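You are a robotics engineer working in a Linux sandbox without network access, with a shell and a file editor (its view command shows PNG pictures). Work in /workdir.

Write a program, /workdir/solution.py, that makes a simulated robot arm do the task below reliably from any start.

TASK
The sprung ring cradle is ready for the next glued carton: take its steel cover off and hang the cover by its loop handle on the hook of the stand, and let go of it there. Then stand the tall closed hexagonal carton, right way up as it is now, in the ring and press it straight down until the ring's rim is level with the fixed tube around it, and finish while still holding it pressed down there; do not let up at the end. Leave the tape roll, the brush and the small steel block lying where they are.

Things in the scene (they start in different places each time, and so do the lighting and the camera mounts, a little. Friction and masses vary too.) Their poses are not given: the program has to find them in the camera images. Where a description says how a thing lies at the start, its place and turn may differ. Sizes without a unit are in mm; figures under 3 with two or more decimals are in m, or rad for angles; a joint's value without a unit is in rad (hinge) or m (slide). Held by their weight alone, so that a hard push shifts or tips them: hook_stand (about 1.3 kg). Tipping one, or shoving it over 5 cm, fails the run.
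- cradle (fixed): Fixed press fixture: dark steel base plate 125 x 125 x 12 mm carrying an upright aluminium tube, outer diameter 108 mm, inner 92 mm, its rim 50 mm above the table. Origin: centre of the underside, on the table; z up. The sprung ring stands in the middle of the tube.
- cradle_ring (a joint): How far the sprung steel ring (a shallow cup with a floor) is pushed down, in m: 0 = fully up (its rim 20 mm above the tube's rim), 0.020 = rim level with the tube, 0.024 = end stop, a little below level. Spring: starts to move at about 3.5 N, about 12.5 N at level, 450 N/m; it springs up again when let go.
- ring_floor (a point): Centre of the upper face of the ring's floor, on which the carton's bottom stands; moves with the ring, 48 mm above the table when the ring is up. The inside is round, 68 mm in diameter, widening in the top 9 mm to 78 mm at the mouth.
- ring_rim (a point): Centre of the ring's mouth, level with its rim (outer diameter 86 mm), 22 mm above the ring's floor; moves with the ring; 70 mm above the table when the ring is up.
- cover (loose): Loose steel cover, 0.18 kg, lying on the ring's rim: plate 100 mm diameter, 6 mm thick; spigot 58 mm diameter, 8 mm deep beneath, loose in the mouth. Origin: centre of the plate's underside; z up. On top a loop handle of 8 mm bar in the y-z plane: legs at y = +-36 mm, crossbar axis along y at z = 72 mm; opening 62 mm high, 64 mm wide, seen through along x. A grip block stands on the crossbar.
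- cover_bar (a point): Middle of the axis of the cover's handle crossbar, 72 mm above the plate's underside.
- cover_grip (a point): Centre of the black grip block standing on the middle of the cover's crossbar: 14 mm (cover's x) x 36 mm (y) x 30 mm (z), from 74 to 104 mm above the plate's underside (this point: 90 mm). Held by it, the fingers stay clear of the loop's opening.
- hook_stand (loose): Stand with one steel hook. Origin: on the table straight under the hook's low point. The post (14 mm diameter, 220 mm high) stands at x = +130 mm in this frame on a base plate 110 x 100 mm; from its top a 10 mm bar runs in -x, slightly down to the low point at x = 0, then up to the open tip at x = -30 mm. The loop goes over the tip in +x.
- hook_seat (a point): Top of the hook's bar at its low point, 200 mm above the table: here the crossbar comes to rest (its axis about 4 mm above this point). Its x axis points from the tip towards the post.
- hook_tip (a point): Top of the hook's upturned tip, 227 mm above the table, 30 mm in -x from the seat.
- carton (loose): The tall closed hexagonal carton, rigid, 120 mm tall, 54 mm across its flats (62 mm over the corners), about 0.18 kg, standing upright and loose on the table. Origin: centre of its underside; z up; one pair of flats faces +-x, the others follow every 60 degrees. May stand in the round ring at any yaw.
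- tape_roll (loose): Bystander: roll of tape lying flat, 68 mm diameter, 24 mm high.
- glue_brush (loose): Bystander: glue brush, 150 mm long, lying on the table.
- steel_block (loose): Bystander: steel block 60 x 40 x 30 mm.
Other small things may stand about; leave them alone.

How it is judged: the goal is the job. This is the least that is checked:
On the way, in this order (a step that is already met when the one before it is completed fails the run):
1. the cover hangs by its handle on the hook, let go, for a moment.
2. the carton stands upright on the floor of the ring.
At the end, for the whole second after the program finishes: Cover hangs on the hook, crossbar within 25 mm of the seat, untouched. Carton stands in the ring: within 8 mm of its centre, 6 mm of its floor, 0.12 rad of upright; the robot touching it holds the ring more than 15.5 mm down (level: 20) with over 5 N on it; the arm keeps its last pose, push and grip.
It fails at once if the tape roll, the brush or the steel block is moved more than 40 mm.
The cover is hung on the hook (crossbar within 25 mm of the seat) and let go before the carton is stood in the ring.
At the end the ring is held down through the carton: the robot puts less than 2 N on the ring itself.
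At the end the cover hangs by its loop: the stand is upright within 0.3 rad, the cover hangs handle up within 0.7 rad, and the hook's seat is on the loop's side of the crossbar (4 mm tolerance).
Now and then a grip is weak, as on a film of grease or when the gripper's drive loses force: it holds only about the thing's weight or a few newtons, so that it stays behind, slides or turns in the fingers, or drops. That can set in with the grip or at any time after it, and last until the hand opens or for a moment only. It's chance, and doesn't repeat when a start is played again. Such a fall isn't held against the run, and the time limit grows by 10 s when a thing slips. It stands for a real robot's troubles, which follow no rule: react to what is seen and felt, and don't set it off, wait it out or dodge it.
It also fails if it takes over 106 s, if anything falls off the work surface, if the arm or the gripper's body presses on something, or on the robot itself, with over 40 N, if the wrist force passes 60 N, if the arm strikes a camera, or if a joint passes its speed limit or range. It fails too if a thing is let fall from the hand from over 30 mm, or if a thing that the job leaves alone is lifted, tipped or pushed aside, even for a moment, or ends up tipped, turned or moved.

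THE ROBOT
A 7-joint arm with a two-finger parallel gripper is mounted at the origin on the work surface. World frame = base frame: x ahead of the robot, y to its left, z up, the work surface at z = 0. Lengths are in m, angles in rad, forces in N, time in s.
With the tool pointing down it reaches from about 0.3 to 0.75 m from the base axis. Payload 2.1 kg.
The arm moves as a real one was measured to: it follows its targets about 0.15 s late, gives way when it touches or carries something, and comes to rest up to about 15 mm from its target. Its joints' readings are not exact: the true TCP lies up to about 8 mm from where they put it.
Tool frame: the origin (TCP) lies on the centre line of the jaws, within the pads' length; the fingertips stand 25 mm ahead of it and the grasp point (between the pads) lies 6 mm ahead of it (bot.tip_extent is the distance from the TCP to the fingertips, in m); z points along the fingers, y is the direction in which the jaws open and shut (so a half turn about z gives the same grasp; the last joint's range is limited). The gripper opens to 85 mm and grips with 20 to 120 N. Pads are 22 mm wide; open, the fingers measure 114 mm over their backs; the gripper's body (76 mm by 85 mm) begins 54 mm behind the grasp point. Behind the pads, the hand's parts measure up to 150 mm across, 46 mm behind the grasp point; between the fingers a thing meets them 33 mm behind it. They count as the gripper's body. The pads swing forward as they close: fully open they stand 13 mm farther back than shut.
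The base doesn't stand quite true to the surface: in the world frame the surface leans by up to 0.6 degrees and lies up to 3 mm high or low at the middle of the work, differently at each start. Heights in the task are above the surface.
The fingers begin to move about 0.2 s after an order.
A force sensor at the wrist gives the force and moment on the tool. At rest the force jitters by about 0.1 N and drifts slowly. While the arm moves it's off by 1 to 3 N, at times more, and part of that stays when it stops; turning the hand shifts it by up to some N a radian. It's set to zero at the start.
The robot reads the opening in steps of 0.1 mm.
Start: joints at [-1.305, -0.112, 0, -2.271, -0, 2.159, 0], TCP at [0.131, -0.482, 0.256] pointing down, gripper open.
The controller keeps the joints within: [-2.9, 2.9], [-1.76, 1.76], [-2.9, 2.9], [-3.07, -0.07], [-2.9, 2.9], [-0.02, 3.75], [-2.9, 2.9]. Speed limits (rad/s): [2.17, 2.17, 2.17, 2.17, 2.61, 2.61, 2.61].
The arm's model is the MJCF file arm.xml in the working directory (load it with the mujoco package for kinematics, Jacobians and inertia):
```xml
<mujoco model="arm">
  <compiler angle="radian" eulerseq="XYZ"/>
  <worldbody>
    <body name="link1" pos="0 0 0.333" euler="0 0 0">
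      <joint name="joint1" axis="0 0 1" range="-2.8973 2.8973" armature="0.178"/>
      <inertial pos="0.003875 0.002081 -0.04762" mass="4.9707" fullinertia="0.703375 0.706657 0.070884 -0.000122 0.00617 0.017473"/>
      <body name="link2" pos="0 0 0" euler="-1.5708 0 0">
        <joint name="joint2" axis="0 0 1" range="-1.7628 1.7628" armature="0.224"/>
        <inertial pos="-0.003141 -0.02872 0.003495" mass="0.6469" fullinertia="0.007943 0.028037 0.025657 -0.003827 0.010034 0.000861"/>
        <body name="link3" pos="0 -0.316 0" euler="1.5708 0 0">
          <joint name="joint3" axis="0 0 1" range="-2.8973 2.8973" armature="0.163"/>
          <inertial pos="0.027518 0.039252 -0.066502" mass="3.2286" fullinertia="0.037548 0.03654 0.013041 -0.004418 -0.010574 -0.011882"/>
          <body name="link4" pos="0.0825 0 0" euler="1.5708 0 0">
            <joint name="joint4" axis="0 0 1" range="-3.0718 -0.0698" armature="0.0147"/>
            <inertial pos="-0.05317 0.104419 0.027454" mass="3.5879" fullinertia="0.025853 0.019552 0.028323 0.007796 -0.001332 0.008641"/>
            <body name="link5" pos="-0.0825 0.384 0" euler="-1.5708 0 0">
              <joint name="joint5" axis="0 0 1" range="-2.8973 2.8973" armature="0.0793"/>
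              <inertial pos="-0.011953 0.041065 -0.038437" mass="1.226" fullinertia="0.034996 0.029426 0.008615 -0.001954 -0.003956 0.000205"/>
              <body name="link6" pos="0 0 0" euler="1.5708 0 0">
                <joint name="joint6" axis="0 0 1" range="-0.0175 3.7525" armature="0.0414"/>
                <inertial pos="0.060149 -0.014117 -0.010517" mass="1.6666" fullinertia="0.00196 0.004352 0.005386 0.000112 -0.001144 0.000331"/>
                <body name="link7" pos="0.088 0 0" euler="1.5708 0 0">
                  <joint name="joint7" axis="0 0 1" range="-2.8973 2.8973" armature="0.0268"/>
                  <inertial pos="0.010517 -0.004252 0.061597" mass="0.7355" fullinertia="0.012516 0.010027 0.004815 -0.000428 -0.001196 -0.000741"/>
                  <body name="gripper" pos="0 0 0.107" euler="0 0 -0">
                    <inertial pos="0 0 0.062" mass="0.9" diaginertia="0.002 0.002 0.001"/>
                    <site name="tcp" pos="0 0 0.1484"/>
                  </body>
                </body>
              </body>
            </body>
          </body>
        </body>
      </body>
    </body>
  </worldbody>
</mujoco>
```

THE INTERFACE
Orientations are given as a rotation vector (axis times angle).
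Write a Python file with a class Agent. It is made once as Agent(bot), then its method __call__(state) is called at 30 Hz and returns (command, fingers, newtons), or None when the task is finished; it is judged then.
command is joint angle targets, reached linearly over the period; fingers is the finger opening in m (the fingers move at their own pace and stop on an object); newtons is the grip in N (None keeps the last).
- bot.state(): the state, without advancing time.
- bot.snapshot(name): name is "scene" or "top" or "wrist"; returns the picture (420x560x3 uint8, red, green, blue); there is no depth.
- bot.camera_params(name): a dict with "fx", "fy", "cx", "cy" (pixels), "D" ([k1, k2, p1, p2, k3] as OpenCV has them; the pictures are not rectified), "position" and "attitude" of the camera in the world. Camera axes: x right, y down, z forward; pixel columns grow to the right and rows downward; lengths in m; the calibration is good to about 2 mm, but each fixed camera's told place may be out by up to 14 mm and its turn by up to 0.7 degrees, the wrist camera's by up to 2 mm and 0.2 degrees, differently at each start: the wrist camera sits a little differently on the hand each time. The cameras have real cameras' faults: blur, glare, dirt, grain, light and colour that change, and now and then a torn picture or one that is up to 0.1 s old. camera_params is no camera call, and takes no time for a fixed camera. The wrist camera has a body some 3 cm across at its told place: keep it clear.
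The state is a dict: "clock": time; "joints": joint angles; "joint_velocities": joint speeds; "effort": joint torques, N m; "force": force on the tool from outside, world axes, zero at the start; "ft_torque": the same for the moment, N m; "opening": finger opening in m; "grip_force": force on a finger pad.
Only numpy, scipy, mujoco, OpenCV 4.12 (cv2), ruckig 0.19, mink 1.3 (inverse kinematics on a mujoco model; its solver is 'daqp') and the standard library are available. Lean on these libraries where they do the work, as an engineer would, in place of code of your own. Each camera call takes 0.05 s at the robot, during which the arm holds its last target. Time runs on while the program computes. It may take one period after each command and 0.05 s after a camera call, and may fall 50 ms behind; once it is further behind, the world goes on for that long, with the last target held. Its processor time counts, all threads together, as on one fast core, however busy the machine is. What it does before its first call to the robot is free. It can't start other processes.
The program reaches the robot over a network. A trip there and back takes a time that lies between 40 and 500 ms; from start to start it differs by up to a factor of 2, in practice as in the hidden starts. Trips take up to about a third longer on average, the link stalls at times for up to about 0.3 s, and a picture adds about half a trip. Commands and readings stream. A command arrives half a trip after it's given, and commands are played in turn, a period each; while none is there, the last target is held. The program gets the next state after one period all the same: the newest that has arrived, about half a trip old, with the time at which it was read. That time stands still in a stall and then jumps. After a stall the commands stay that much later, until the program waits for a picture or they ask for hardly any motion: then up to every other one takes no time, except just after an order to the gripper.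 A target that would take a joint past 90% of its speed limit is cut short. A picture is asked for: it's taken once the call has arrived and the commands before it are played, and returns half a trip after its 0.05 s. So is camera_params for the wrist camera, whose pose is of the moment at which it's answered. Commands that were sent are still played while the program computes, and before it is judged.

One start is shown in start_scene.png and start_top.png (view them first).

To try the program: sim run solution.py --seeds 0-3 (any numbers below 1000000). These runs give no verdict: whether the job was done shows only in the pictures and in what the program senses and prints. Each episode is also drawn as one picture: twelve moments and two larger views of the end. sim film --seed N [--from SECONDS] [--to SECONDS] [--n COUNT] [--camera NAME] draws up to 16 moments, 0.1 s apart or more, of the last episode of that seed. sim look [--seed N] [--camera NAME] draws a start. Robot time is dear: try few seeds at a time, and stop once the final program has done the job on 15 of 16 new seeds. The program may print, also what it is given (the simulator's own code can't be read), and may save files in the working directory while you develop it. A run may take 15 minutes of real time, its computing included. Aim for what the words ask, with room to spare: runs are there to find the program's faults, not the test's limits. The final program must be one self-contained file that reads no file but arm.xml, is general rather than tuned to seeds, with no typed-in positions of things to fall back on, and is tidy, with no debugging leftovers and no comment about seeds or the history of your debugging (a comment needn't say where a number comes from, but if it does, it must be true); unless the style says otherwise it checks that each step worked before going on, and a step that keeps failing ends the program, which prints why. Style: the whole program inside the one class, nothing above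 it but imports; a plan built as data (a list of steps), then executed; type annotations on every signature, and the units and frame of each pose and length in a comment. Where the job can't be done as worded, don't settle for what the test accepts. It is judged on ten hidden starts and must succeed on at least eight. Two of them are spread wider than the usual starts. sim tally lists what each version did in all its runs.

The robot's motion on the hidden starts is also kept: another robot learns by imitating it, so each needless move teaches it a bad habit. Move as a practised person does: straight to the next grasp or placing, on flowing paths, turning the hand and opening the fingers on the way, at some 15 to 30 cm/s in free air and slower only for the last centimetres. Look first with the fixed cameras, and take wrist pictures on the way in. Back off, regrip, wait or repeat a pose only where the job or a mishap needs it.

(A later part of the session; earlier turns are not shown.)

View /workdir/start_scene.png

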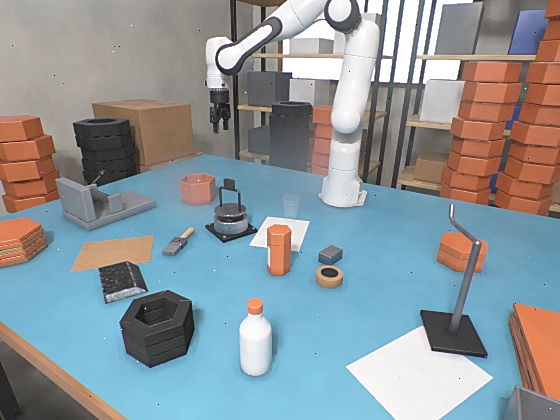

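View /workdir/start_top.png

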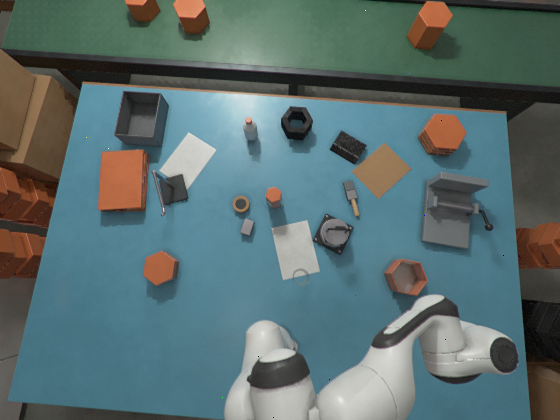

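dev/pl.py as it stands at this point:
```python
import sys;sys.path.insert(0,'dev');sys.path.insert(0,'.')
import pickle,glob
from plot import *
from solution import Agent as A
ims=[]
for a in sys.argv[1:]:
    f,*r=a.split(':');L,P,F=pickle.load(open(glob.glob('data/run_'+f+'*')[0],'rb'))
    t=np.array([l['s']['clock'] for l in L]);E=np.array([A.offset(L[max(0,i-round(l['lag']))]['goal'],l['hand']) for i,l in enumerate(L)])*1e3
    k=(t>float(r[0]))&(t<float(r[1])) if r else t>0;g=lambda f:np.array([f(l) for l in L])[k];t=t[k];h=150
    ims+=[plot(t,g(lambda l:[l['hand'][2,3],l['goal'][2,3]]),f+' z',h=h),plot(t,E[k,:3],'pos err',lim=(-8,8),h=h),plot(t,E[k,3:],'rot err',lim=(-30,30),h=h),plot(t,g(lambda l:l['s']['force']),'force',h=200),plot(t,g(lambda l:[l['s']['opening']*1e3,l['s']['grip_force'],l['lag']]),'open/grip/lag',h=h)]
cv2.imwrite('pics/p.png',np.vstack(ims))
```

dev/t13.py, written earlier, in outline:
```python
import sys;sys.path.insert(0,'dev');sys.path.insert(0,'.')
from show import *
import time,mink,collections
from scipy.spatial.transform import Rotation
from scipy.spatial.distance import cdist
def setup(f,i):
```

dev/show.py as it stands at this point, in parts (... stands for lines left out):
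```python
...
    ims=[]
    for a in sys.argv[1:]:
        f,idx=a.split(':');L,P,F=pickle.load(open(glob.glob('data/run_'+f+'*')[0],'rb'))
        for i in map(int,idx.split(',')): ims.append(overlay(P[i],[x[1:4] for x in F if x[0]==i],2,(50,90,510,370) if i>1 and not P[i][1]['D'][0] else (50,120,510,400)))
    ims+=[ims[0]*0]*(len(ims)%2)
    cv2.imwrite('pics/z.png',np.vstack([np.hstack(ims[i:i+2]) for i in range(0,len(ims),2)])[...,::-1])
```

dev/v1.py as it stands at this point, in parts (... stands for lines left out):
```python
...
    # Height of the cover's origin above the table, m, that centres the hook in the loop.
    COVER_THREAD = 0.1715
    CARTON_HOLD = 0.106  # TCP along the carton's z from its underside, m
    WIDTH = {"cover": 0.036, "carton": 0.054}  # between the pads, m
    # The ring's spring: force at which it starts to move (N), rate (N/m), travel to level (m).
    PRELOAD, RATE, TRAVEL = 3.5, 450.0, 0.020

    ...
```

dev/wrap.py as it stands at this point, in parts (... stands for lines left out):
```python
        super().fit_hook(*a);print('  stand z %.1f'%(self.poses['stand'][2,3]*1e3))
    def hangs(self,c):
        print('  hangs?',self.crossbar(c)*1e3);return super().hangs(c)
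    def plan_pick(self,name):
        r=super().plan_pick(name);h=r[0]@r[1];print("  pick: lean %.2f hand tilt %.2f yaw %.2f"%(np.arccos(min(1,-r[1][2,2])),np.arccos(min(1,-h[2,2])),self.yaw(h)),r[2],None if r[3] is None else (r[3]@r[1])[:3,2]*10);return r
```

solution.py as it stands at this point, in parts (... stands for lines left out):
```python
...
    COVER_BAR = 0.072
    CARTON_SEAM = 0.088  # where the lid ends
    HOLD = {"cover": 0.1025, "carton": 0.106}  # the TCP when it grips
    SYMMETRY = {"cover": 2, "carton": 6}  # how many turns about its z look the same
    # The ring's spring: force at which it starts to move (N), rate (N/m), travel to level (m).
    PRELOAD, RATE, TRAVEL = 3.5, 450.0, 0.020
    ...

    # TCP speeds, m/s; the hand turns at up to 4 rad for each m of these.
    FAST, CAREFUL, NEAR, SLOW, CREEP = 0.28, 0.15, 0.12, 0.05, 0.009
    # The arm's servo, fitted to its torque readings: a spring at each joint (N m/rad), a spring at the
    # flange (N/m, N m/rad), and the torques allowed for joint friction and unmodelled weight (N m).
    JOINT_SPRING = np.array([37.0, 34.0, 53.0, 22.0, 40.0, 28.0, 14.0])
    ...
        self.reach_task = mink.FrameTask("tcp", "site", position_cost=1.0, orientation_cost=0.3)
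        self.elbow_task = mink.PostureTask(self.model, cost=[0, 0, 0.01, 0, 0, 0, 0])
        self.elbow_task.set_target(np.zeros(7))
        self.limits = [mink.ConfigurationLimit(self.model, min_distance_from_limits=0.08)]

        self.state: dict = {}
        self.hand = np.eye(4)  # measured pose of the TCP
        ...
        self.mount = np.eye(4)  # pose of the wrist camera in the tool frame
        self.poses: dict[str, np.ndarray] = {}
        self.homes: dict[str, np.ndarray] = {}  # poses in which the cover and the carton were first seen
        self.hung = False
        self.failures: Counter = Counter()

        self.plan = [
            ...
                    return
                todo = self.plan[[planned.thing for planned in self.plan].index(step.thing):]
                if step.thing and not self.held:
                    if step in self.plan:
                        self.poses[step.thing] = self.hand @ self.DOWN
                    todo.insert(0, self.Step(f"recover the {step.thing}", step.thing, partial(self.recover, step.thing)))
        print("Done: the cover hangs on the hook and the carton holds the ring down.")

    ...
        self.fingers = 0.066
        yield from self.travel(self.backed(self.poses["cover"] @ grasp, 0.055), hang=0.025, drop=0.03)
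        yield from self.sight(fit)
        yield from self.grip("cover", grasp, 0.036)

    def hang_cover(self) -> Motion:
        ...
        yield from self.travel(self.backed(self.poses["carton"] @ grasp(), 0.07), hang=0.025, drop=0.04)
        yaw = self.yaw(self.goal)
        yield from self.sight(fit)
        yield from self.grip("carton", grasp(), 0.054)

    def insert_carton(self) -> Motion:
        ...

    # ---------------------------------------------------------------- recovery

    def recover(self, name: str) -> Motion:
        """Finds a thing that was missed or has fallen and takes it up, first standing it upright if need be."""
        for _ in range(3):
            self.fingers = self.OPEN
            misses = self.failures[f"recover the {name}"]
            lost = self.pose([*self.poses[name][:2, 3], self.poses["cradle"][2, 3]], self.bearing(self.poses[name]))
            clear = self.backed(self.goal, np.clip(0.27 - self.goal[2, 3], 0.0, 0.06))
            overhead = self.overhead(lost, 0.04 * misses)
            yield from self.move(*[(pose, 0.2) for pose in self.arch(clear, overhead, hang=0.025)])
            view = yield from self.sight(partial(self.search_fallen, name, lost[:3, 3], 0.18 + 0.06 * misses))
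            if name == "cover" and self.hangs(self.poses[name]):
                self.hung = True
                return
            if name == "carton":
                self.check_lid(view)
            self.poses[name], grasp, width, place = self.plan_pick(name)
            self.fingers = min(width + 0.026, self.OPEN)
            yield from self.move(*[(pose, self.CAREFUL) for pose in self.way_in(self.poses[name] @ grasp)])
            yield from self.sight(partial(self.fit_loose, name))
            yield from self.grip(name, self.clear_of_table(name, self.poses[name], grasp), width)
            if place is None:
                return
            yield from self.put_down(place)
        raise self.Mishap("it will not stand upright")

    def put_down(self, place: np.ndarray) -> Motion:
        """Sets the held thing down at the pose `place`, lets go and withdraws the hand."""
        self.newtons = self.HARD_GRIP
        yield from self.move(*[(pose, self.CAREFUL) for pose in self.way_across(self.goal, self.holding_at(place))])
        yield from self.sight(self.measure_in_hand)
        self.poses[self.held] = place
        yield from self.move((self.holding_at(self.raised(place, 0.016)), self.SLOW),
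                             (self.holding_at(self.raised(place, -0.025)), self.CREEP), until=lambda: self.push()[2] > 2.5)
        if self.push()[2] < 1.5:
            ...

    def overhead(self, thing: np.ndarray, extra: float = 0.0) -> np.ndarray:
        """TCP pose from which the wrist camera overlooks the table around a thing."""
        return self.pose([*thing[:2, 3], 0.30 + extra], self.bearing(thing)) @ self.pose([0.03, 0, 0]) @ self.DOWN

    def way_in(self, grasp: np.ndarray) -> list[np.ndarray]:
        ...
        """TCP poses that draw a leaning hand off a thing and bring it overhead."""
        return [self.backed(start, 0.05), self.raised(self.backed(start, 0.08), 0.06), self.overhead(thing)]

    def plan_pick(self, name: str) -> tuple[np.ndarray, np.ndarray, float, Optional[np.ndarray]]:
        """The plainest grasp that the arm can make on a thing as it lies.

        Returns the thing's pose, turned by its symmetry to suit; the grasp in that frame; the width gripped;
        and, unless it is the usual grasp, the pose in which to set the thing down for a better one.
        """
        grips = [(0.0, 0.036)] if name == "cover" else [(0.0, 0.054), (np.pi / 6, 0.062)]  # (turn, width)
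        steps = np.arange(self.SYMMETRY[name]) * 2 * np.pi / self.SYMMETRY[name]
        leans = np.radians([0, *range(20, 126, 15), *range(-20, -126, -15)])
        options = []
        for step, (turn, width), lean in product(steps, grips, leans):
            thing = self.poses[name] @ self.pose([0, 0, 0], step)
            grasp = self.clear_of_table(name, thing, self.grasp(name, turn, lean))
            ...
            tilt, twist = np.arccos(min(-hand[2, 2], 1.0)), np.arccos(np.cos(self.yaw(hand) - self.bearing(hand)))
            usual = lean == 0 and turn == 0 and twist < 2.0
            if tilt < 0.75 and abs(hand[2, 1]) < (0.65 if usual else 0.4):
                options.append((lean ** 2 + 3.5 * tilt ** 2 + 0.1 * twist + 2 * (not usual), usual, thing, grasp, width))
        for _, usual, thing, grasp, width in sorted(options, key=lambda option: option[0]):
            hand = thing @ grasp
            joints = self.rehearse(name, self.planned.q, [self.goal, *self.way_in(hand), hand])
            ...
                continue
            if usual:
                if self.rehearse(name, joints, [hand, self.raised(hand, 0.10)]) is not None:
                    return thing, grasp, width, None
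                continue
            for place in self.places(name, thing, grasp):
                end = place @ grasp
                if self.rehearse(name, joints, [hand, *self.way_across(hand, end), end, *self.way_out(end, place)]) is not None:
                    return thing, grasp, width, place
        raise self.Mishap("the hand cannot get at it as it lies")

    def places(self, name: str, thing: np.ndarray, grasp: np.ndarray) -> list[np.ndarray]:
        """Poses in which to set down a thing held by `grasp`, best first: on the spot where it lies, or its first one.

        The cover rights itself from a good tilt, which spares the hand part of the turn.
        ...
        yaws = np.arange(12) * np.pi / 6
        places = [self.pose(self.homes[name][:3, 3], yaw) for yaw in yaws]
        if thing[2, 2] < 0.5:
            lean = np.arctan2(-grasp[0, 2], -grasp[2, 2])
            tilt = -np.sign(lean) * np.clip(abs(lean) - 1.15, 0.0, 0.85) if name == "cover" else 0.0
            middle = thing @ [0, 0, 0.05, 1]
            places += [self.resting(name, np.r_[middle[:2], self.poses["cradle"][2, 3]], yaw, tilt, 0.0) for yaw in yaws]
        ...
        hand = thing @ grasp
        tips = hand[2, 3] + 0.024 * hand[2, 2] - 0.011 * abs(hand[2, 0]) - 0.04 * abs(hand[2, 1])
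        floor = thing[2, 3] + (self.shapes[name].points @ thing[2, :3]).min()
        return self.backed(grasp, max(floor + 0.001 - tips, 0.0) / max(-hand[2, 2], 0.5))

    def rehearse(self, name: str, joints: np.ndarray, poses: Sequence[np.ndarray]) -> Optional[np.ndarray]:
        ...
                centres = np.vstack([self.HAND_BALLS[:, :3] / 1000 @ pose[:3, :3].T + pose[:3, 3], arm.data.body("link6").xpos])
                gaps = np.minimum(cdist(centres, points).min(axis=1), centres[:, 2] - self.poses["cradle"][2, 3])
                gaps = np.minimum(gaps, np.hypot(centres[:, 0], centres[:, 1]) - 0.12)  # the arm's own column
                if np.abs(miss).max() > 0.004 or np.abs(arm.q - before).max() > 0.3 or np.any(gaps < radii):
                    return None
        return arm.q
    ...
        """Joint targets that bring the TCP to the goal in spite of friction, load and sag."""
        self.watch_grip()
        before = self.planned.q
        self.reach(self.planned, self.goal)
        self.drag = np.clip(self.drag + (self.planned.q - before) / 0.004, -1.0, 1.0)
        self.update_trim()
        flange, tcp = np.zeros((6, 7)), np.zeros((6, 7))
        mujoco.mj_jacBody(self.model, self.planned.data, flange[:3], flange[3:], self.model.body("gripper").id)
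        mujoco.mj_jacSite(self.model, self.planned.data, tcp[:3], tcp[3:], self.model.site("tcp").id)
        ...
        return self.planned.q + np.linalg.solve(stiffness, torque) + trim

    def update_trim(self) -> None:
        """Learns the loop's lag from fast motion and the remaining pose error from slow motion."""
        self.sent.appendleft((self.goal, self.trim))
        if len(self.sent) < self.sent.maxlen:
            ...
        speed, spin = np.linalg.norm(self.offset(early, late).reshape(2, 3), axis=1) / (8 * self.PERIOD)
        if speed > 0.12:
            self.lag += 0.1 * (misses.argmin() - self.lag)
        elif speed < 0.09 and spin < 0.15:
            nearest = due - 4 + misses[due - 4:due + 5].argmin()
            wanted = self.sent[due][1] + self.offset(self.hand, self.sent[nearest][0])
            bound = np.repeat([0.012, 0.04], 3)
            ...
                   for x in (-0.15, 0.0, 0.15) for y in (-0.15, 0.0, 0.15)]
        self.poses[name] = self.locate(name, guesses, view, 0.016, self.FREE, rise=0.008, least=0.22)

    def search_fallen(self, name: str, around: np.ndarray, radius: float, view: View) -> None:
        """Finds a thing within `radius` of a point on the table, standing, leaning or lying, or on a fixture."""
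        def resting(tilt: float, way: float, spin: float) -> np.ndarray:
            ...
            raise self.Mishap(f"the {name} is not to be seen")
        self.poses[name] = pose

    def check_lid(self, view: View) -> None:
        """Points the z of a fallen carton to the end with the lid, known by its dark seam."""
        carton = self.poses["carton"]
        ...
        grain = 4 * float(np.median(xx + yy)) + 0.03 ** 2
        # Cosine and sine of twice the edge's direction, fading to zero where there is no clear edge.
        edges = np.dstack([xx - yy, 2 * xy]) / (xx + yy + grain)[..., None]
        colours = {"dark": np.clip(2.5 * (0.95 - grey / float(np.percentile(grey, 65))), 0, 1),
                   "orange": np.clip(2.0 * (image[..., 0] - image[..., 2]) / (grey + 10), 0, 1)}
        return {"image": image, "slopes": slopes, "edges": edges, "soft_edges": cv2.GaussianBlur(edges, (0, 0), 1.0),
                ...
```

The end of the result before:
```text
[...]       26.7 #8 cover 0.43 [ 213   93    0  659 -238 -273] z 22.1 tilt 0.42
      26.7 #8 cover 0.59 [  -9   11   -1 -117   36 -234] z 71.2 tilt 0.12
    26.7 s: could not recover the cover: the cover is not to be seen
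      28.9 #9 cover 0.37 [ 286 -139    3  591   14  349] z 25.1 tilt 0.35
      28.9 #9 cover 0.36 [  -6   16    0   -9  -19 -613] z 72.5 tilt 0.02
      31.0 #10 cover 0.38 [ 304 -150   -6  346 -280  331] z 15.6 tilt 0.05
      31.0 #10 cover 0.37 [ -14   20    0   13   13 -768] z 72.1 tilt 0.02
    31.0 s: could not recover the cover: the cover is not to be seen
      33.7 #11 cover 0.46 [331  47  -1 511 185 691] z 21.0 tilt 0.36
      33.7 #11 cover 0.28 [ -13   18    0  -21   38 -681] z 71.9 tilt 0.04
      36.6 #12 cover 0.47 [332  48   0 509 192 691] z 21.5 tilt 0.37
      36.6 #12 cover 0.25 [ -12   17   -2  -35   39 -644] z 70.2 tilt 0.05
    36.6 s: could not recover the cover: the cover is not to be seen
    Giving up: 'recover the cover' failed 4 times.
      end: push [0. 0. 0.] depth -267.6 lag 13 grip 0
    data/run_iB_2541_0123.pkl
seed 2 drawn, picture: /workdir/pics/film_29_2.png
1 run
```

View /workdir/pics/film_28_0.png

```bash
cd /workdir; sed -i 's/(50,90,510,370) if/(50,0,510,340) if/' dev/show.py; python dev/show.py iB_2541:4,7 iA_2655:6,15; python dev/pl.py iA_2655:10:45 iA_2655:50:82
```

View /workdir/pics/z.png

View /workdir/pics/p.png

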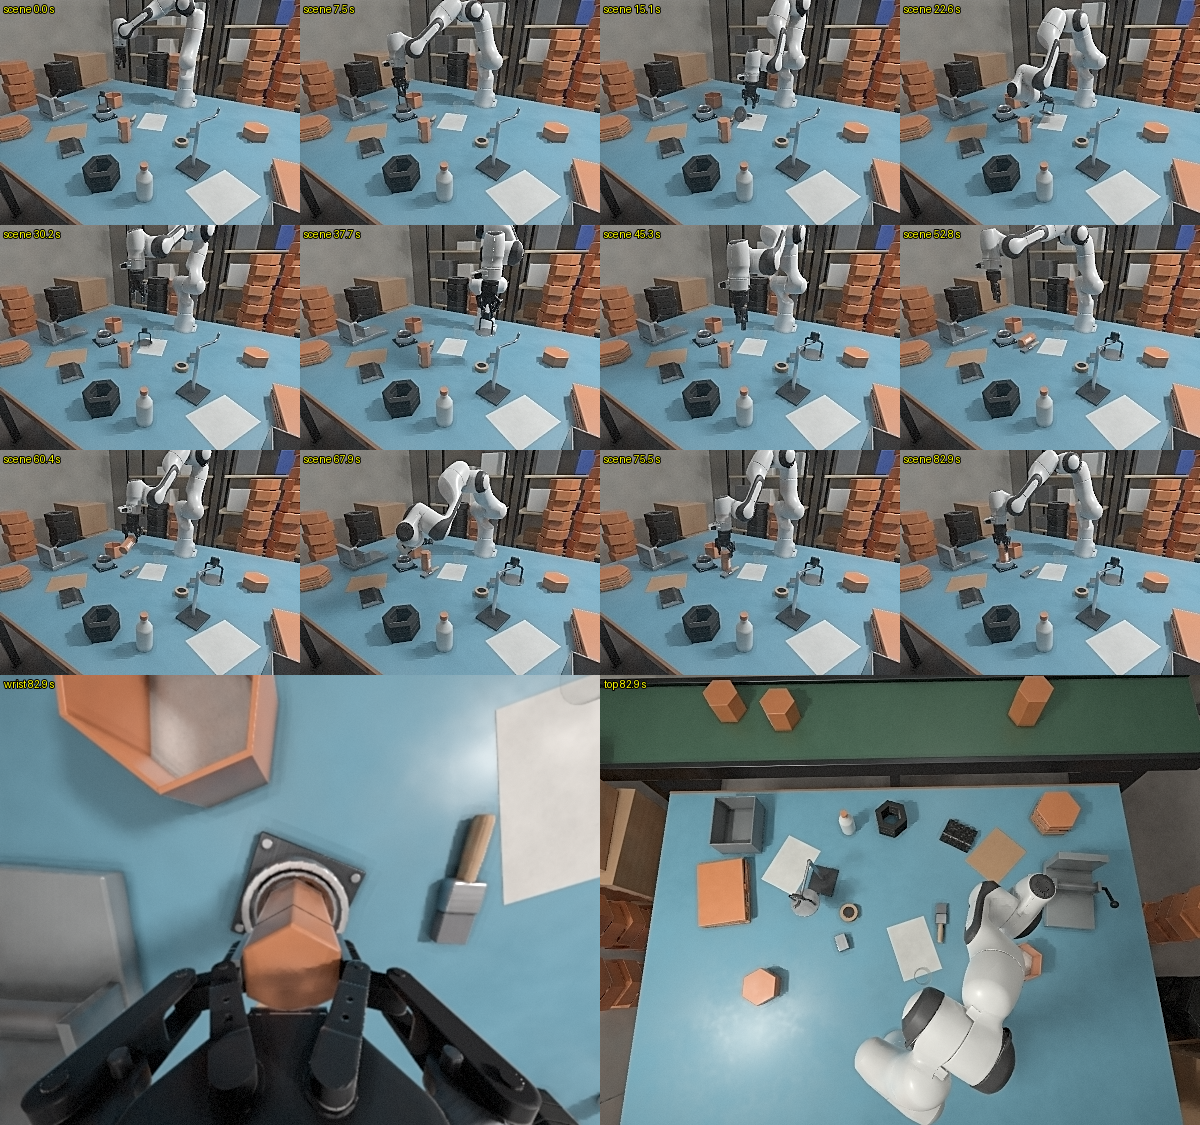

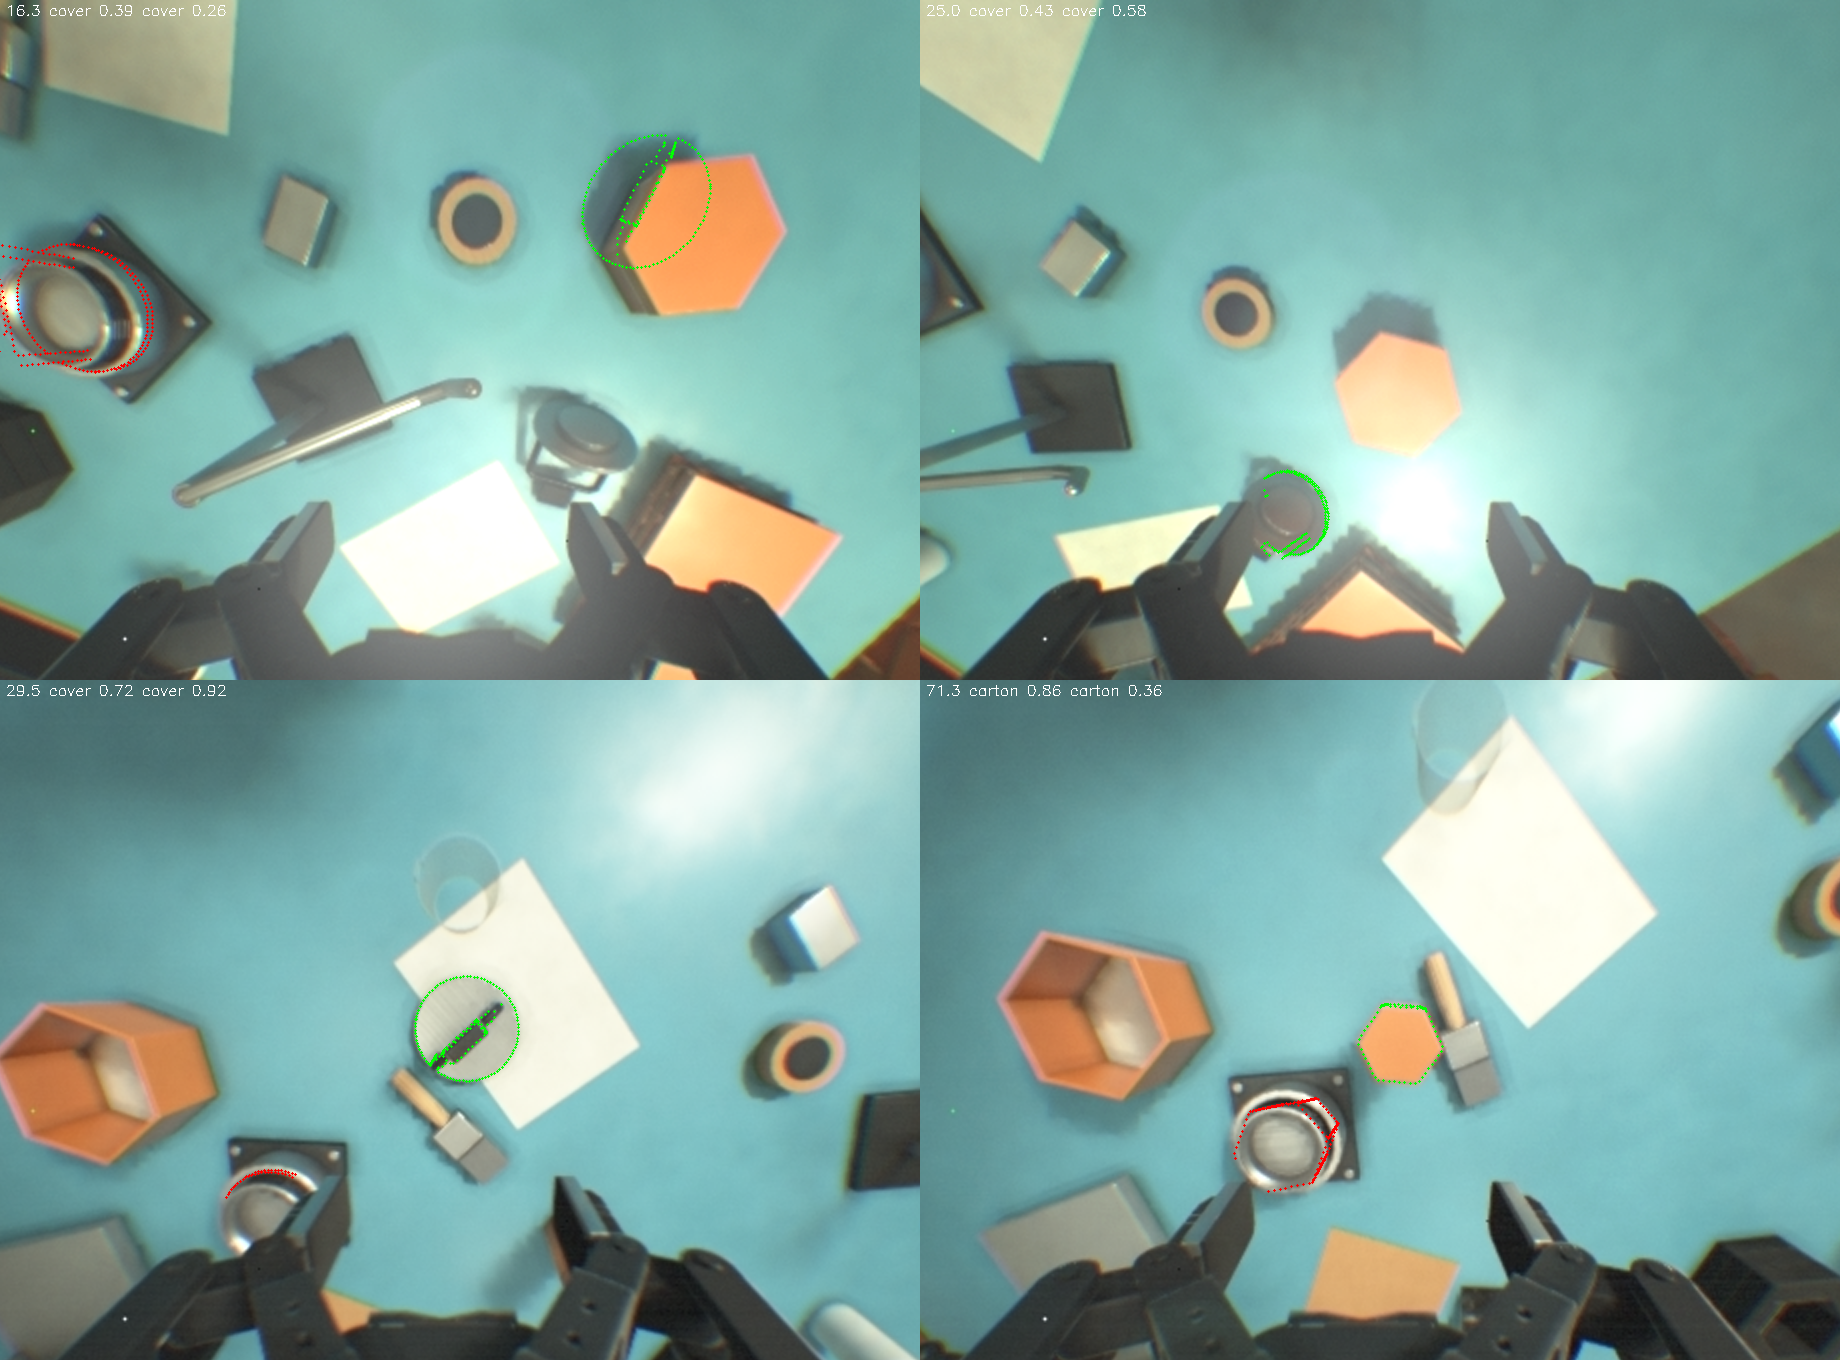

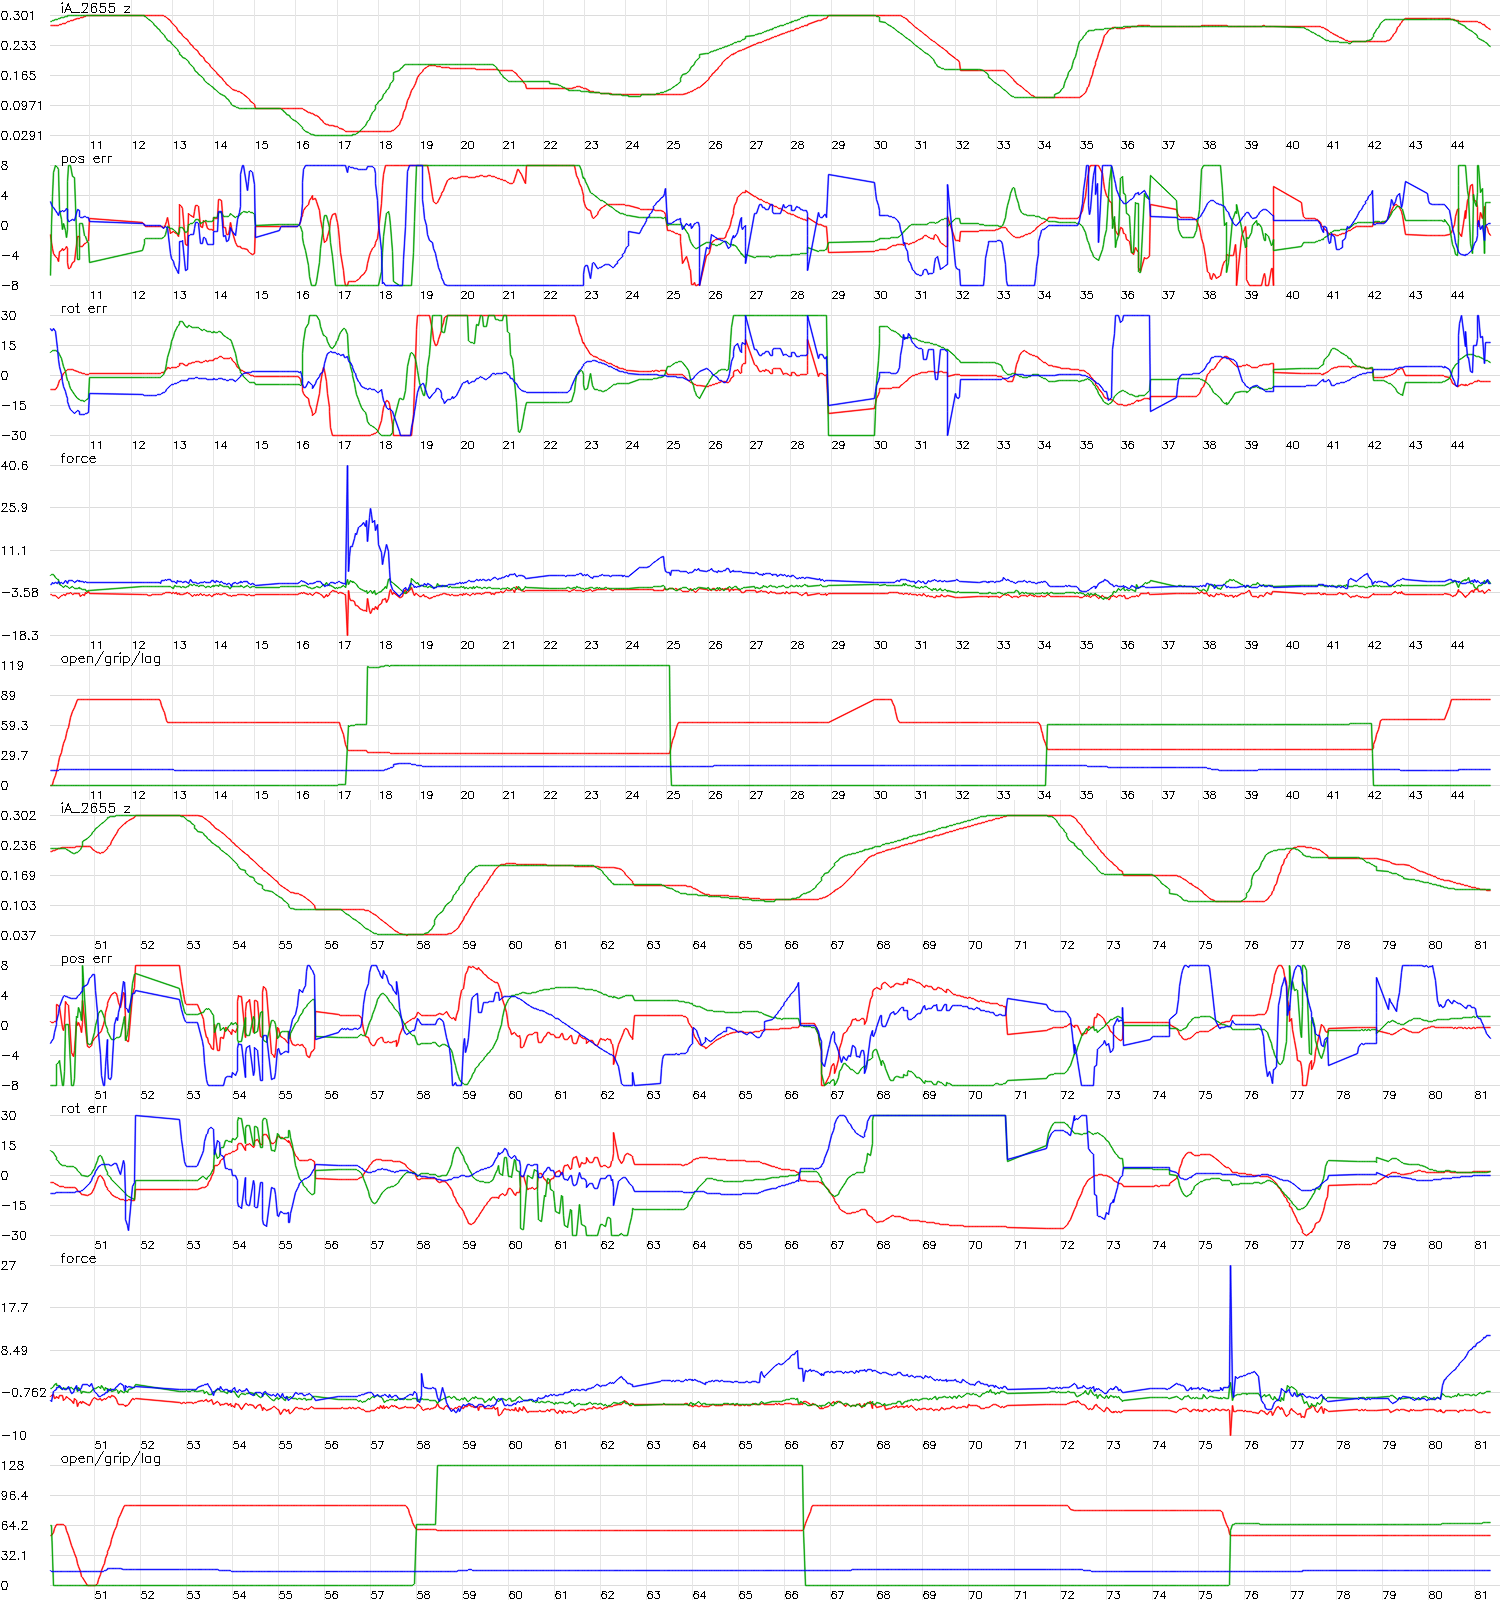

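```bash
cd /workdir; python - <<'E'
exec(open('dev/ed.py').read())
between('    def recover(','    def put_down','''    def recover(self, name: str) -> Motion:
        """Finds a thing that was missed or has fallen and takes it up, first standing it upright if need be."""
        for _ in range(3):
            self.fingers = self.OPEN
            clear = self.backed(self.goal, np.clip(0.27 - self.goal[2, 3], 0.0, 0.06))
            overhead = self.overhead(self.lost_at, 0.04 * self.failures[f"recover the {name}"])
            yield from self.move(*[(pose, 0.2) for pose in self.arch(clear, overhead, hang=0.025)])
            view = yield from self.sight(partial(self.search_fallen, name))
            if name == "cover" and self.hangs(self.poses[name]):
                self.hung = True
                return
            if name == "carton":
                self.check_lid(view)
            self.poses[name], turn, lean, place = self.plan_pick(name)
            self.fingers = min(self.WIDTH[name] + (0.031 if name == "carton" else 0.024), self.OPEN)
            way_in = self.way_in(self.poses[name] @ self.grasp(name, turn, lean))
            yield from self.move(*[(pose, self.CAREFUL) for pose in way_in])
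            yield from self.sight(partial(self.fit_loose, name))
            self.lost_at = self.poses[name]
            if place is not None:
                # The hand keeps the slant that was rehearsed.
                slant = (self.poses[name] @ self.pose([0, 0, 0], turn))[:3, :3].T @ self.goal[:3, 2]
                lean = np.arctan2(slant[0], -slant[2])
            grasp = self.clear_of_table(name, self.poses[name], self.grasp(name, turn, lean))
            yield from self.grip(name, grasp, self.WIDTH[name] / np.cos(turn))
            if place is None:
                return
            yield from self.put_down(place)
        raise self.Mishap("it will not stand upright")

''')
rep('''        self.poses[self.held] = place
''','''        self.lost_at = place
''')
rep('''                    if step in self.plan:
                        self.poses[step.thing] = self.hand @ self.DOWN
''','''                    if step in self.plan:
                        self.lost_at = self.hand
''')
rep('''        self.hung = False
''','''        self.lost_at = np.eye(4)  # pose near which a lost thing was last known to be
        self.hung = False
''')
rep('self.pose([0.03, 0, 0]) @ self.DOWN','self.pose([0.06, 0, 0]) @ self.DOWN')
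rep('''-> tuple[np.ndarray, np.ndarray, float, Optional[np.ndarray]]:''','''-> tuple[np.ndarray, float, float, Optional[np.ndarray]]:''')
rep("the grasp in that frame; the width gripped;","the grasp's turn and lean;")
rep('''        grips = [(0.0, 0.036)] if name == "cover" else [(0.0, 0.054), (np.pi / 6, 0.062)]  # (turn, width)
''','''        turns = [0.0] if name == "cover" else [0.0, np.pi / 6]  # a lying carton is gripped over its corners
''')
rep('for step, (turn, width), lean in product(steps, grips, leans)','for step, turn, lean in product(steps, turns, leans)')
rep('usual, thing, grasp, width))','usual, thing, grasp, turn, lean))')
rep('for _, usual, thing, grasp, width in','for _, usual, thing, grasp, turn, lean in')
rep('return thing, grasp, width, None','return thing, turn, lean, None');rep('return thing, grasp, width, place','return thing, turn, lean, place')
rep('self.places(name, thing, grasp)','self.places(name, thing, lean)')
rep('thing: np.ndarray, grasp: np.ndarray) -> list[np.ndarray]:\n        """Poses in which to set down a thing held by `grasp`','thing: np.ndarray, lean: float) -> list[np.ndarray]:\n        """Poses in which to set down a thing gripped at `lean`')
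rep('''            lean = np.arctan2(-grasp[0, 2], -grasp[2, 2])
            tilt = -np.sign(lean)''','''            tilt = np.sign(lean)''')
rep('''    SYMMETRY = {''','''    WIDTH = {"cover": 0.036, "carton": 0.054}  # between the pads, m
    SYMMETRY = {''')
rep('self.grip("cover", grasp, 0.036)','self.grip("cover", grasp, self.WIDTH["cover"])');rep('self.grip("carton", grasp(), 0.054)','self.grip("carton", grasp(), self.WIDTH["carton"])')
rep('floor + 0.001 - tips','floor + 0.003 - tips')
rep('''        self.limits = [mink.ConfigurationLimit(self.model, min_distance_from_limits=0.08)]
''','''        self.limits = [mink.ConfigurationLimit(self.model, min_distance_from_limits=0.07)]
''')
rep('''        self.reach(self.planned, self.goal)
''','''        self.reach(self.planned, self.goal)
        step = self.planned.q - before
        self.planned.update(before + step / max(np.abs(step).max() / (self.JOINT_SPEED * self.PERIOD), 1.0))
''')
rep('''    # The arm's servo''','''    JOINT_SPEED = 1.5  # rad/s
    # The arm's servo''')
rep('np.abs(arm.q - before).max() > 0.3','np.abs(arm.q - before).max() > 0.26')
rep('''        elif speed < 0.09 and spin < 0.15:
''','''        elif speed < 0.09 and spin < 0.15 and self.push()[2] < self.load + 7.0:
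''')
rep('''the remaining pose error from slow motion."""''','''the remaining pose error from slow, unhindered motion."""''')
between('    def search_fallen','    def check_lid','''    def search_fallen(self, name: str, view: View) -> None:
        """Finds a thing around where it was lost: standing, leaning or lying on the table, or caught on a fixture."""
        def circle(count: int) -> np.ndarray:
            return np.arange(count) * 2 * np.pi / count

        def merit(fit: tuple[np.ndarray, float]) -> float:
            """The match, less for a thing that is mostly hidden; any round thing matches the cover's plate."""
            pose, score = fit
            if name == "cover":
                score = (score + self.match("handle", pose, view, self.grid(0.0), soft=False)[0]) / 2
            return score * min(len(self.outline(name, pose, view)[0]) / (0.25 * len(self.shapes[name].points)), 1.0)

        cradle = self.poses["cradle"]
        if name == "cover":
            lies = [(way / 2, 0.0, 0.0) for way in circle(12)] + [(way, 1.98, 0.0) for way in circle(24)]
            lies += [(way, 0.4, spin / 2) for way in circle(6) for spin in circle(6)]
            caught = [self.turned(self.raised(cradle, self.RING_RIM), np.pi / 2), self.on_hook()]
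        else:
            lies = [(way / 6, 0.0, 0.0) for way in circle(4)] + [(way / 2, np.pi / 2, np.pi / 6) for way in circle(18)]
            lies += [(way, tilt, np.pi / 6) for tilt in (0.5, 1.25) for way in circle(20)]
            upright = self.turned(self.raised(cradle, self.RING_FLOOR), np.pi / 6)
            caught = [upright, [self.shifted(pose, np.array([0, 0, 0.006, 0.25 * np.cos(way), 0.25 * np.sin(way), 0]))
                                for pose in upright[::4] for way in circle(8)]]
        found = [self.best_fit(name, guesses, view, self.grid(0.024), self.FREE) for guesses in caught]
        for x, y in product((-0.18, 0.0, 0.18), repeat=2):
            spot = np.array([self.lost_at[0, 3] + x, self.lost_at[1, 3] + y, cradle[2, 3]])
            shifts = self.grid(0.09, step=0.006)
            shifts = shifts[np.linalg.norm(spot + shifts - cradle[:3, 3], axis=1) > 0.06]
            found.append(self.best_fit(name, [self.resting(name, spot, *lie) for lie in lies], view, shifts, self.FREE))
        best = max(found, key=merit)
        if merit(best) < 0.4:
            raise self.Mishap(f"the {name} is not to be seen")
        self.poses[name] = best[0]

''')
rep('''        colours = {"dark": np.clip(2.5 * (0.95 - grey / float(np.percentile(grey, 65))), 0, 1),''','''        table = np.maximum(cv2.blur(grey, (61, 61)), float(np.percentile(grey, 65)))
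        colours = {"dark": np.clip(2.5 * (0.95 - grey / table), 0, 1),''')
save()
E
python - <<'E'
s=open('/workdir/dev/wrap.py').read()
s=s[:s.index('    def plan_pick')]+'''    def plan_pick(self,name):
        r=super().plan_pick(name);h=r[0]@self.grasp(name,r[1],r[2]);print("  pick: turn %.2f lean %.2f hand tilt %.2f yaw %.2f"%(r[1],r[2],np.arccos(min(1,-h[2,2])),self.yaw(h)),None if r[3] is None else r[3][:3,2:].T.ravel()*100);return r
    def search_fallen(self,name,v):
        self.quiet=True
        try: super().search_fallen(name,v)
        finally: self.quiet=False
        p=self.poses[name];sc=self.match(name,p,v,self.grid(0.),200,False)[0];self.F.append((len(self.P)-1,name,p,sc));print('  #%d found'%(len(self.P)-1),name,'%.2f'%sc,p[:3,3]*1e3,'tilt %.2f'%np.arccos(min(1,p[2,2])))
'''
open('/workdir/dev/wrap.py','w').write(s)
E
cat > dev/t15.py <<'E'
import sys;sys.path.insert(0,'dev')
from t13 import *
print('grasp lean check',[(l,np.arctan2(A.grasp('cover',0,l)[0,2],-A.grasp('cover',0,l)[2,2])) for l in (1.9,-1.)], [(A.resting('cover',np.zeros(3),0,np.sign(l)*.75,0)@A.grasp('cover',0,l))[2,2] for l in (1.9,-1.9)])
for f,i,name in (('iA_2655',3,'cover'),('iA_2655',6,'cover'),('iB_2541',4,'cover'),('iB_2541',7,'cover'),('iB_2541',9,'cover'),('iC_2485',6,'cover'),('iA_2655',12,'carton'),('iA_2655',15,'carton'),('iC_2485',11,'carton')):
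    L,P,F=pickle.load(open(glob.glob('data/run_'+f+'*')[0],'rb'));A.poses=dict(P[i][8]);A.lost_at=P[i][5]@A.pose([-.03,0,0]);v=A.make_view(*P[i][:4]);r=[];o=A.best_fit
    A.best_fit=lambda *a,**k:(r.append(o(*a,**k)),r[-1])[1];t=time.time()
    try:A.search_fallen(name,v);res='%s tilt %.2f'%(A.poses[name][:3,3],np.arccos(min(1,A.poses[name][2,2])))
    except A.Mishap: res='none'
    del A.best_fit
    m=[(s if name=='carton' else (s+A.match('handle',p,v,A.grid(0.),soft=False)[0])/2,len(A.outline(name,p,v)[0])/len(A.shapes[name].points)) for p,s in r]
    print(f,i,res,'%.1fs'%(time.time()-t),' '.join('%.2f(%.2f)'%x for x in sorted(m)[::-1][:5]))
E
OMP_NUM_THREADS=1 python dev/t15.py
```

```text
grasp lean check [(1.9, np.float64(1.9)), (-1.0, np.float64(-1.0))] [np.float64(-0.4084874408841575), np.float64(-0.4084874408841575)]
iA_2655 3 [ 0.4  -0.14  0.05] tilt 1.98 1.8s 0.64(0.69) 0.35(0.54) 0.34(0.39) 0.30(0.57) 0.26(0.54)
iA_2655 6 [ 0.37 -0.13  0.02] tilt 0.01 2.1s 0.70(0.46) 0.57(0.30) 0.48(0.44) 0.46(0.09) 0.23(0.17)
iB_2541 4 [0.48 0.55 0.02] tilt 0.43 1.8s 0.58(0.56) 0.43(0.54) 0.31(0.46) 0.25(0.58) 0.24(0.40)
iB_2541 7 none 1.6s 0.34(0.60) 0.29(0.21) 0.22(0.37) 0.17(0.23) 0.13(0.57)
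iB_2541 9 none 1.6s 0.32(0.53) 0.24(0.58) 0.24(0.40) 0.17(0.52) 0.16(0.53)
iC_2485 6 [ 0.6  -0.33  0.13] tilt 0.52 1.5s 0.73(0.47) 0.39(0.35) 0.32(0.49) 0.31(0.53) 0.30(0.46)
iA_2655 12 [ 0.36 -0.23  0.03] tilt 1.58 1.7s 0.77(0.61) 0.77(0.61) 0.77(0.61) 0.70(0.61) 0.50(0.17)
iA_2655 15 [ 0.43 -0.23  0.  ] tilt 0.03 1.7s 0.86(0.42) 0.47(0.54) 0.38(0.70) 0.36(0.67) 0.35(0.70)
iC_2485 11 [0.57 0.23 0.05] tilt 0.01 1.9s 0.89(0.42) 0.88(0.42) 0.56(0.70) 0.28(0.70) 0.16(0.70)
```

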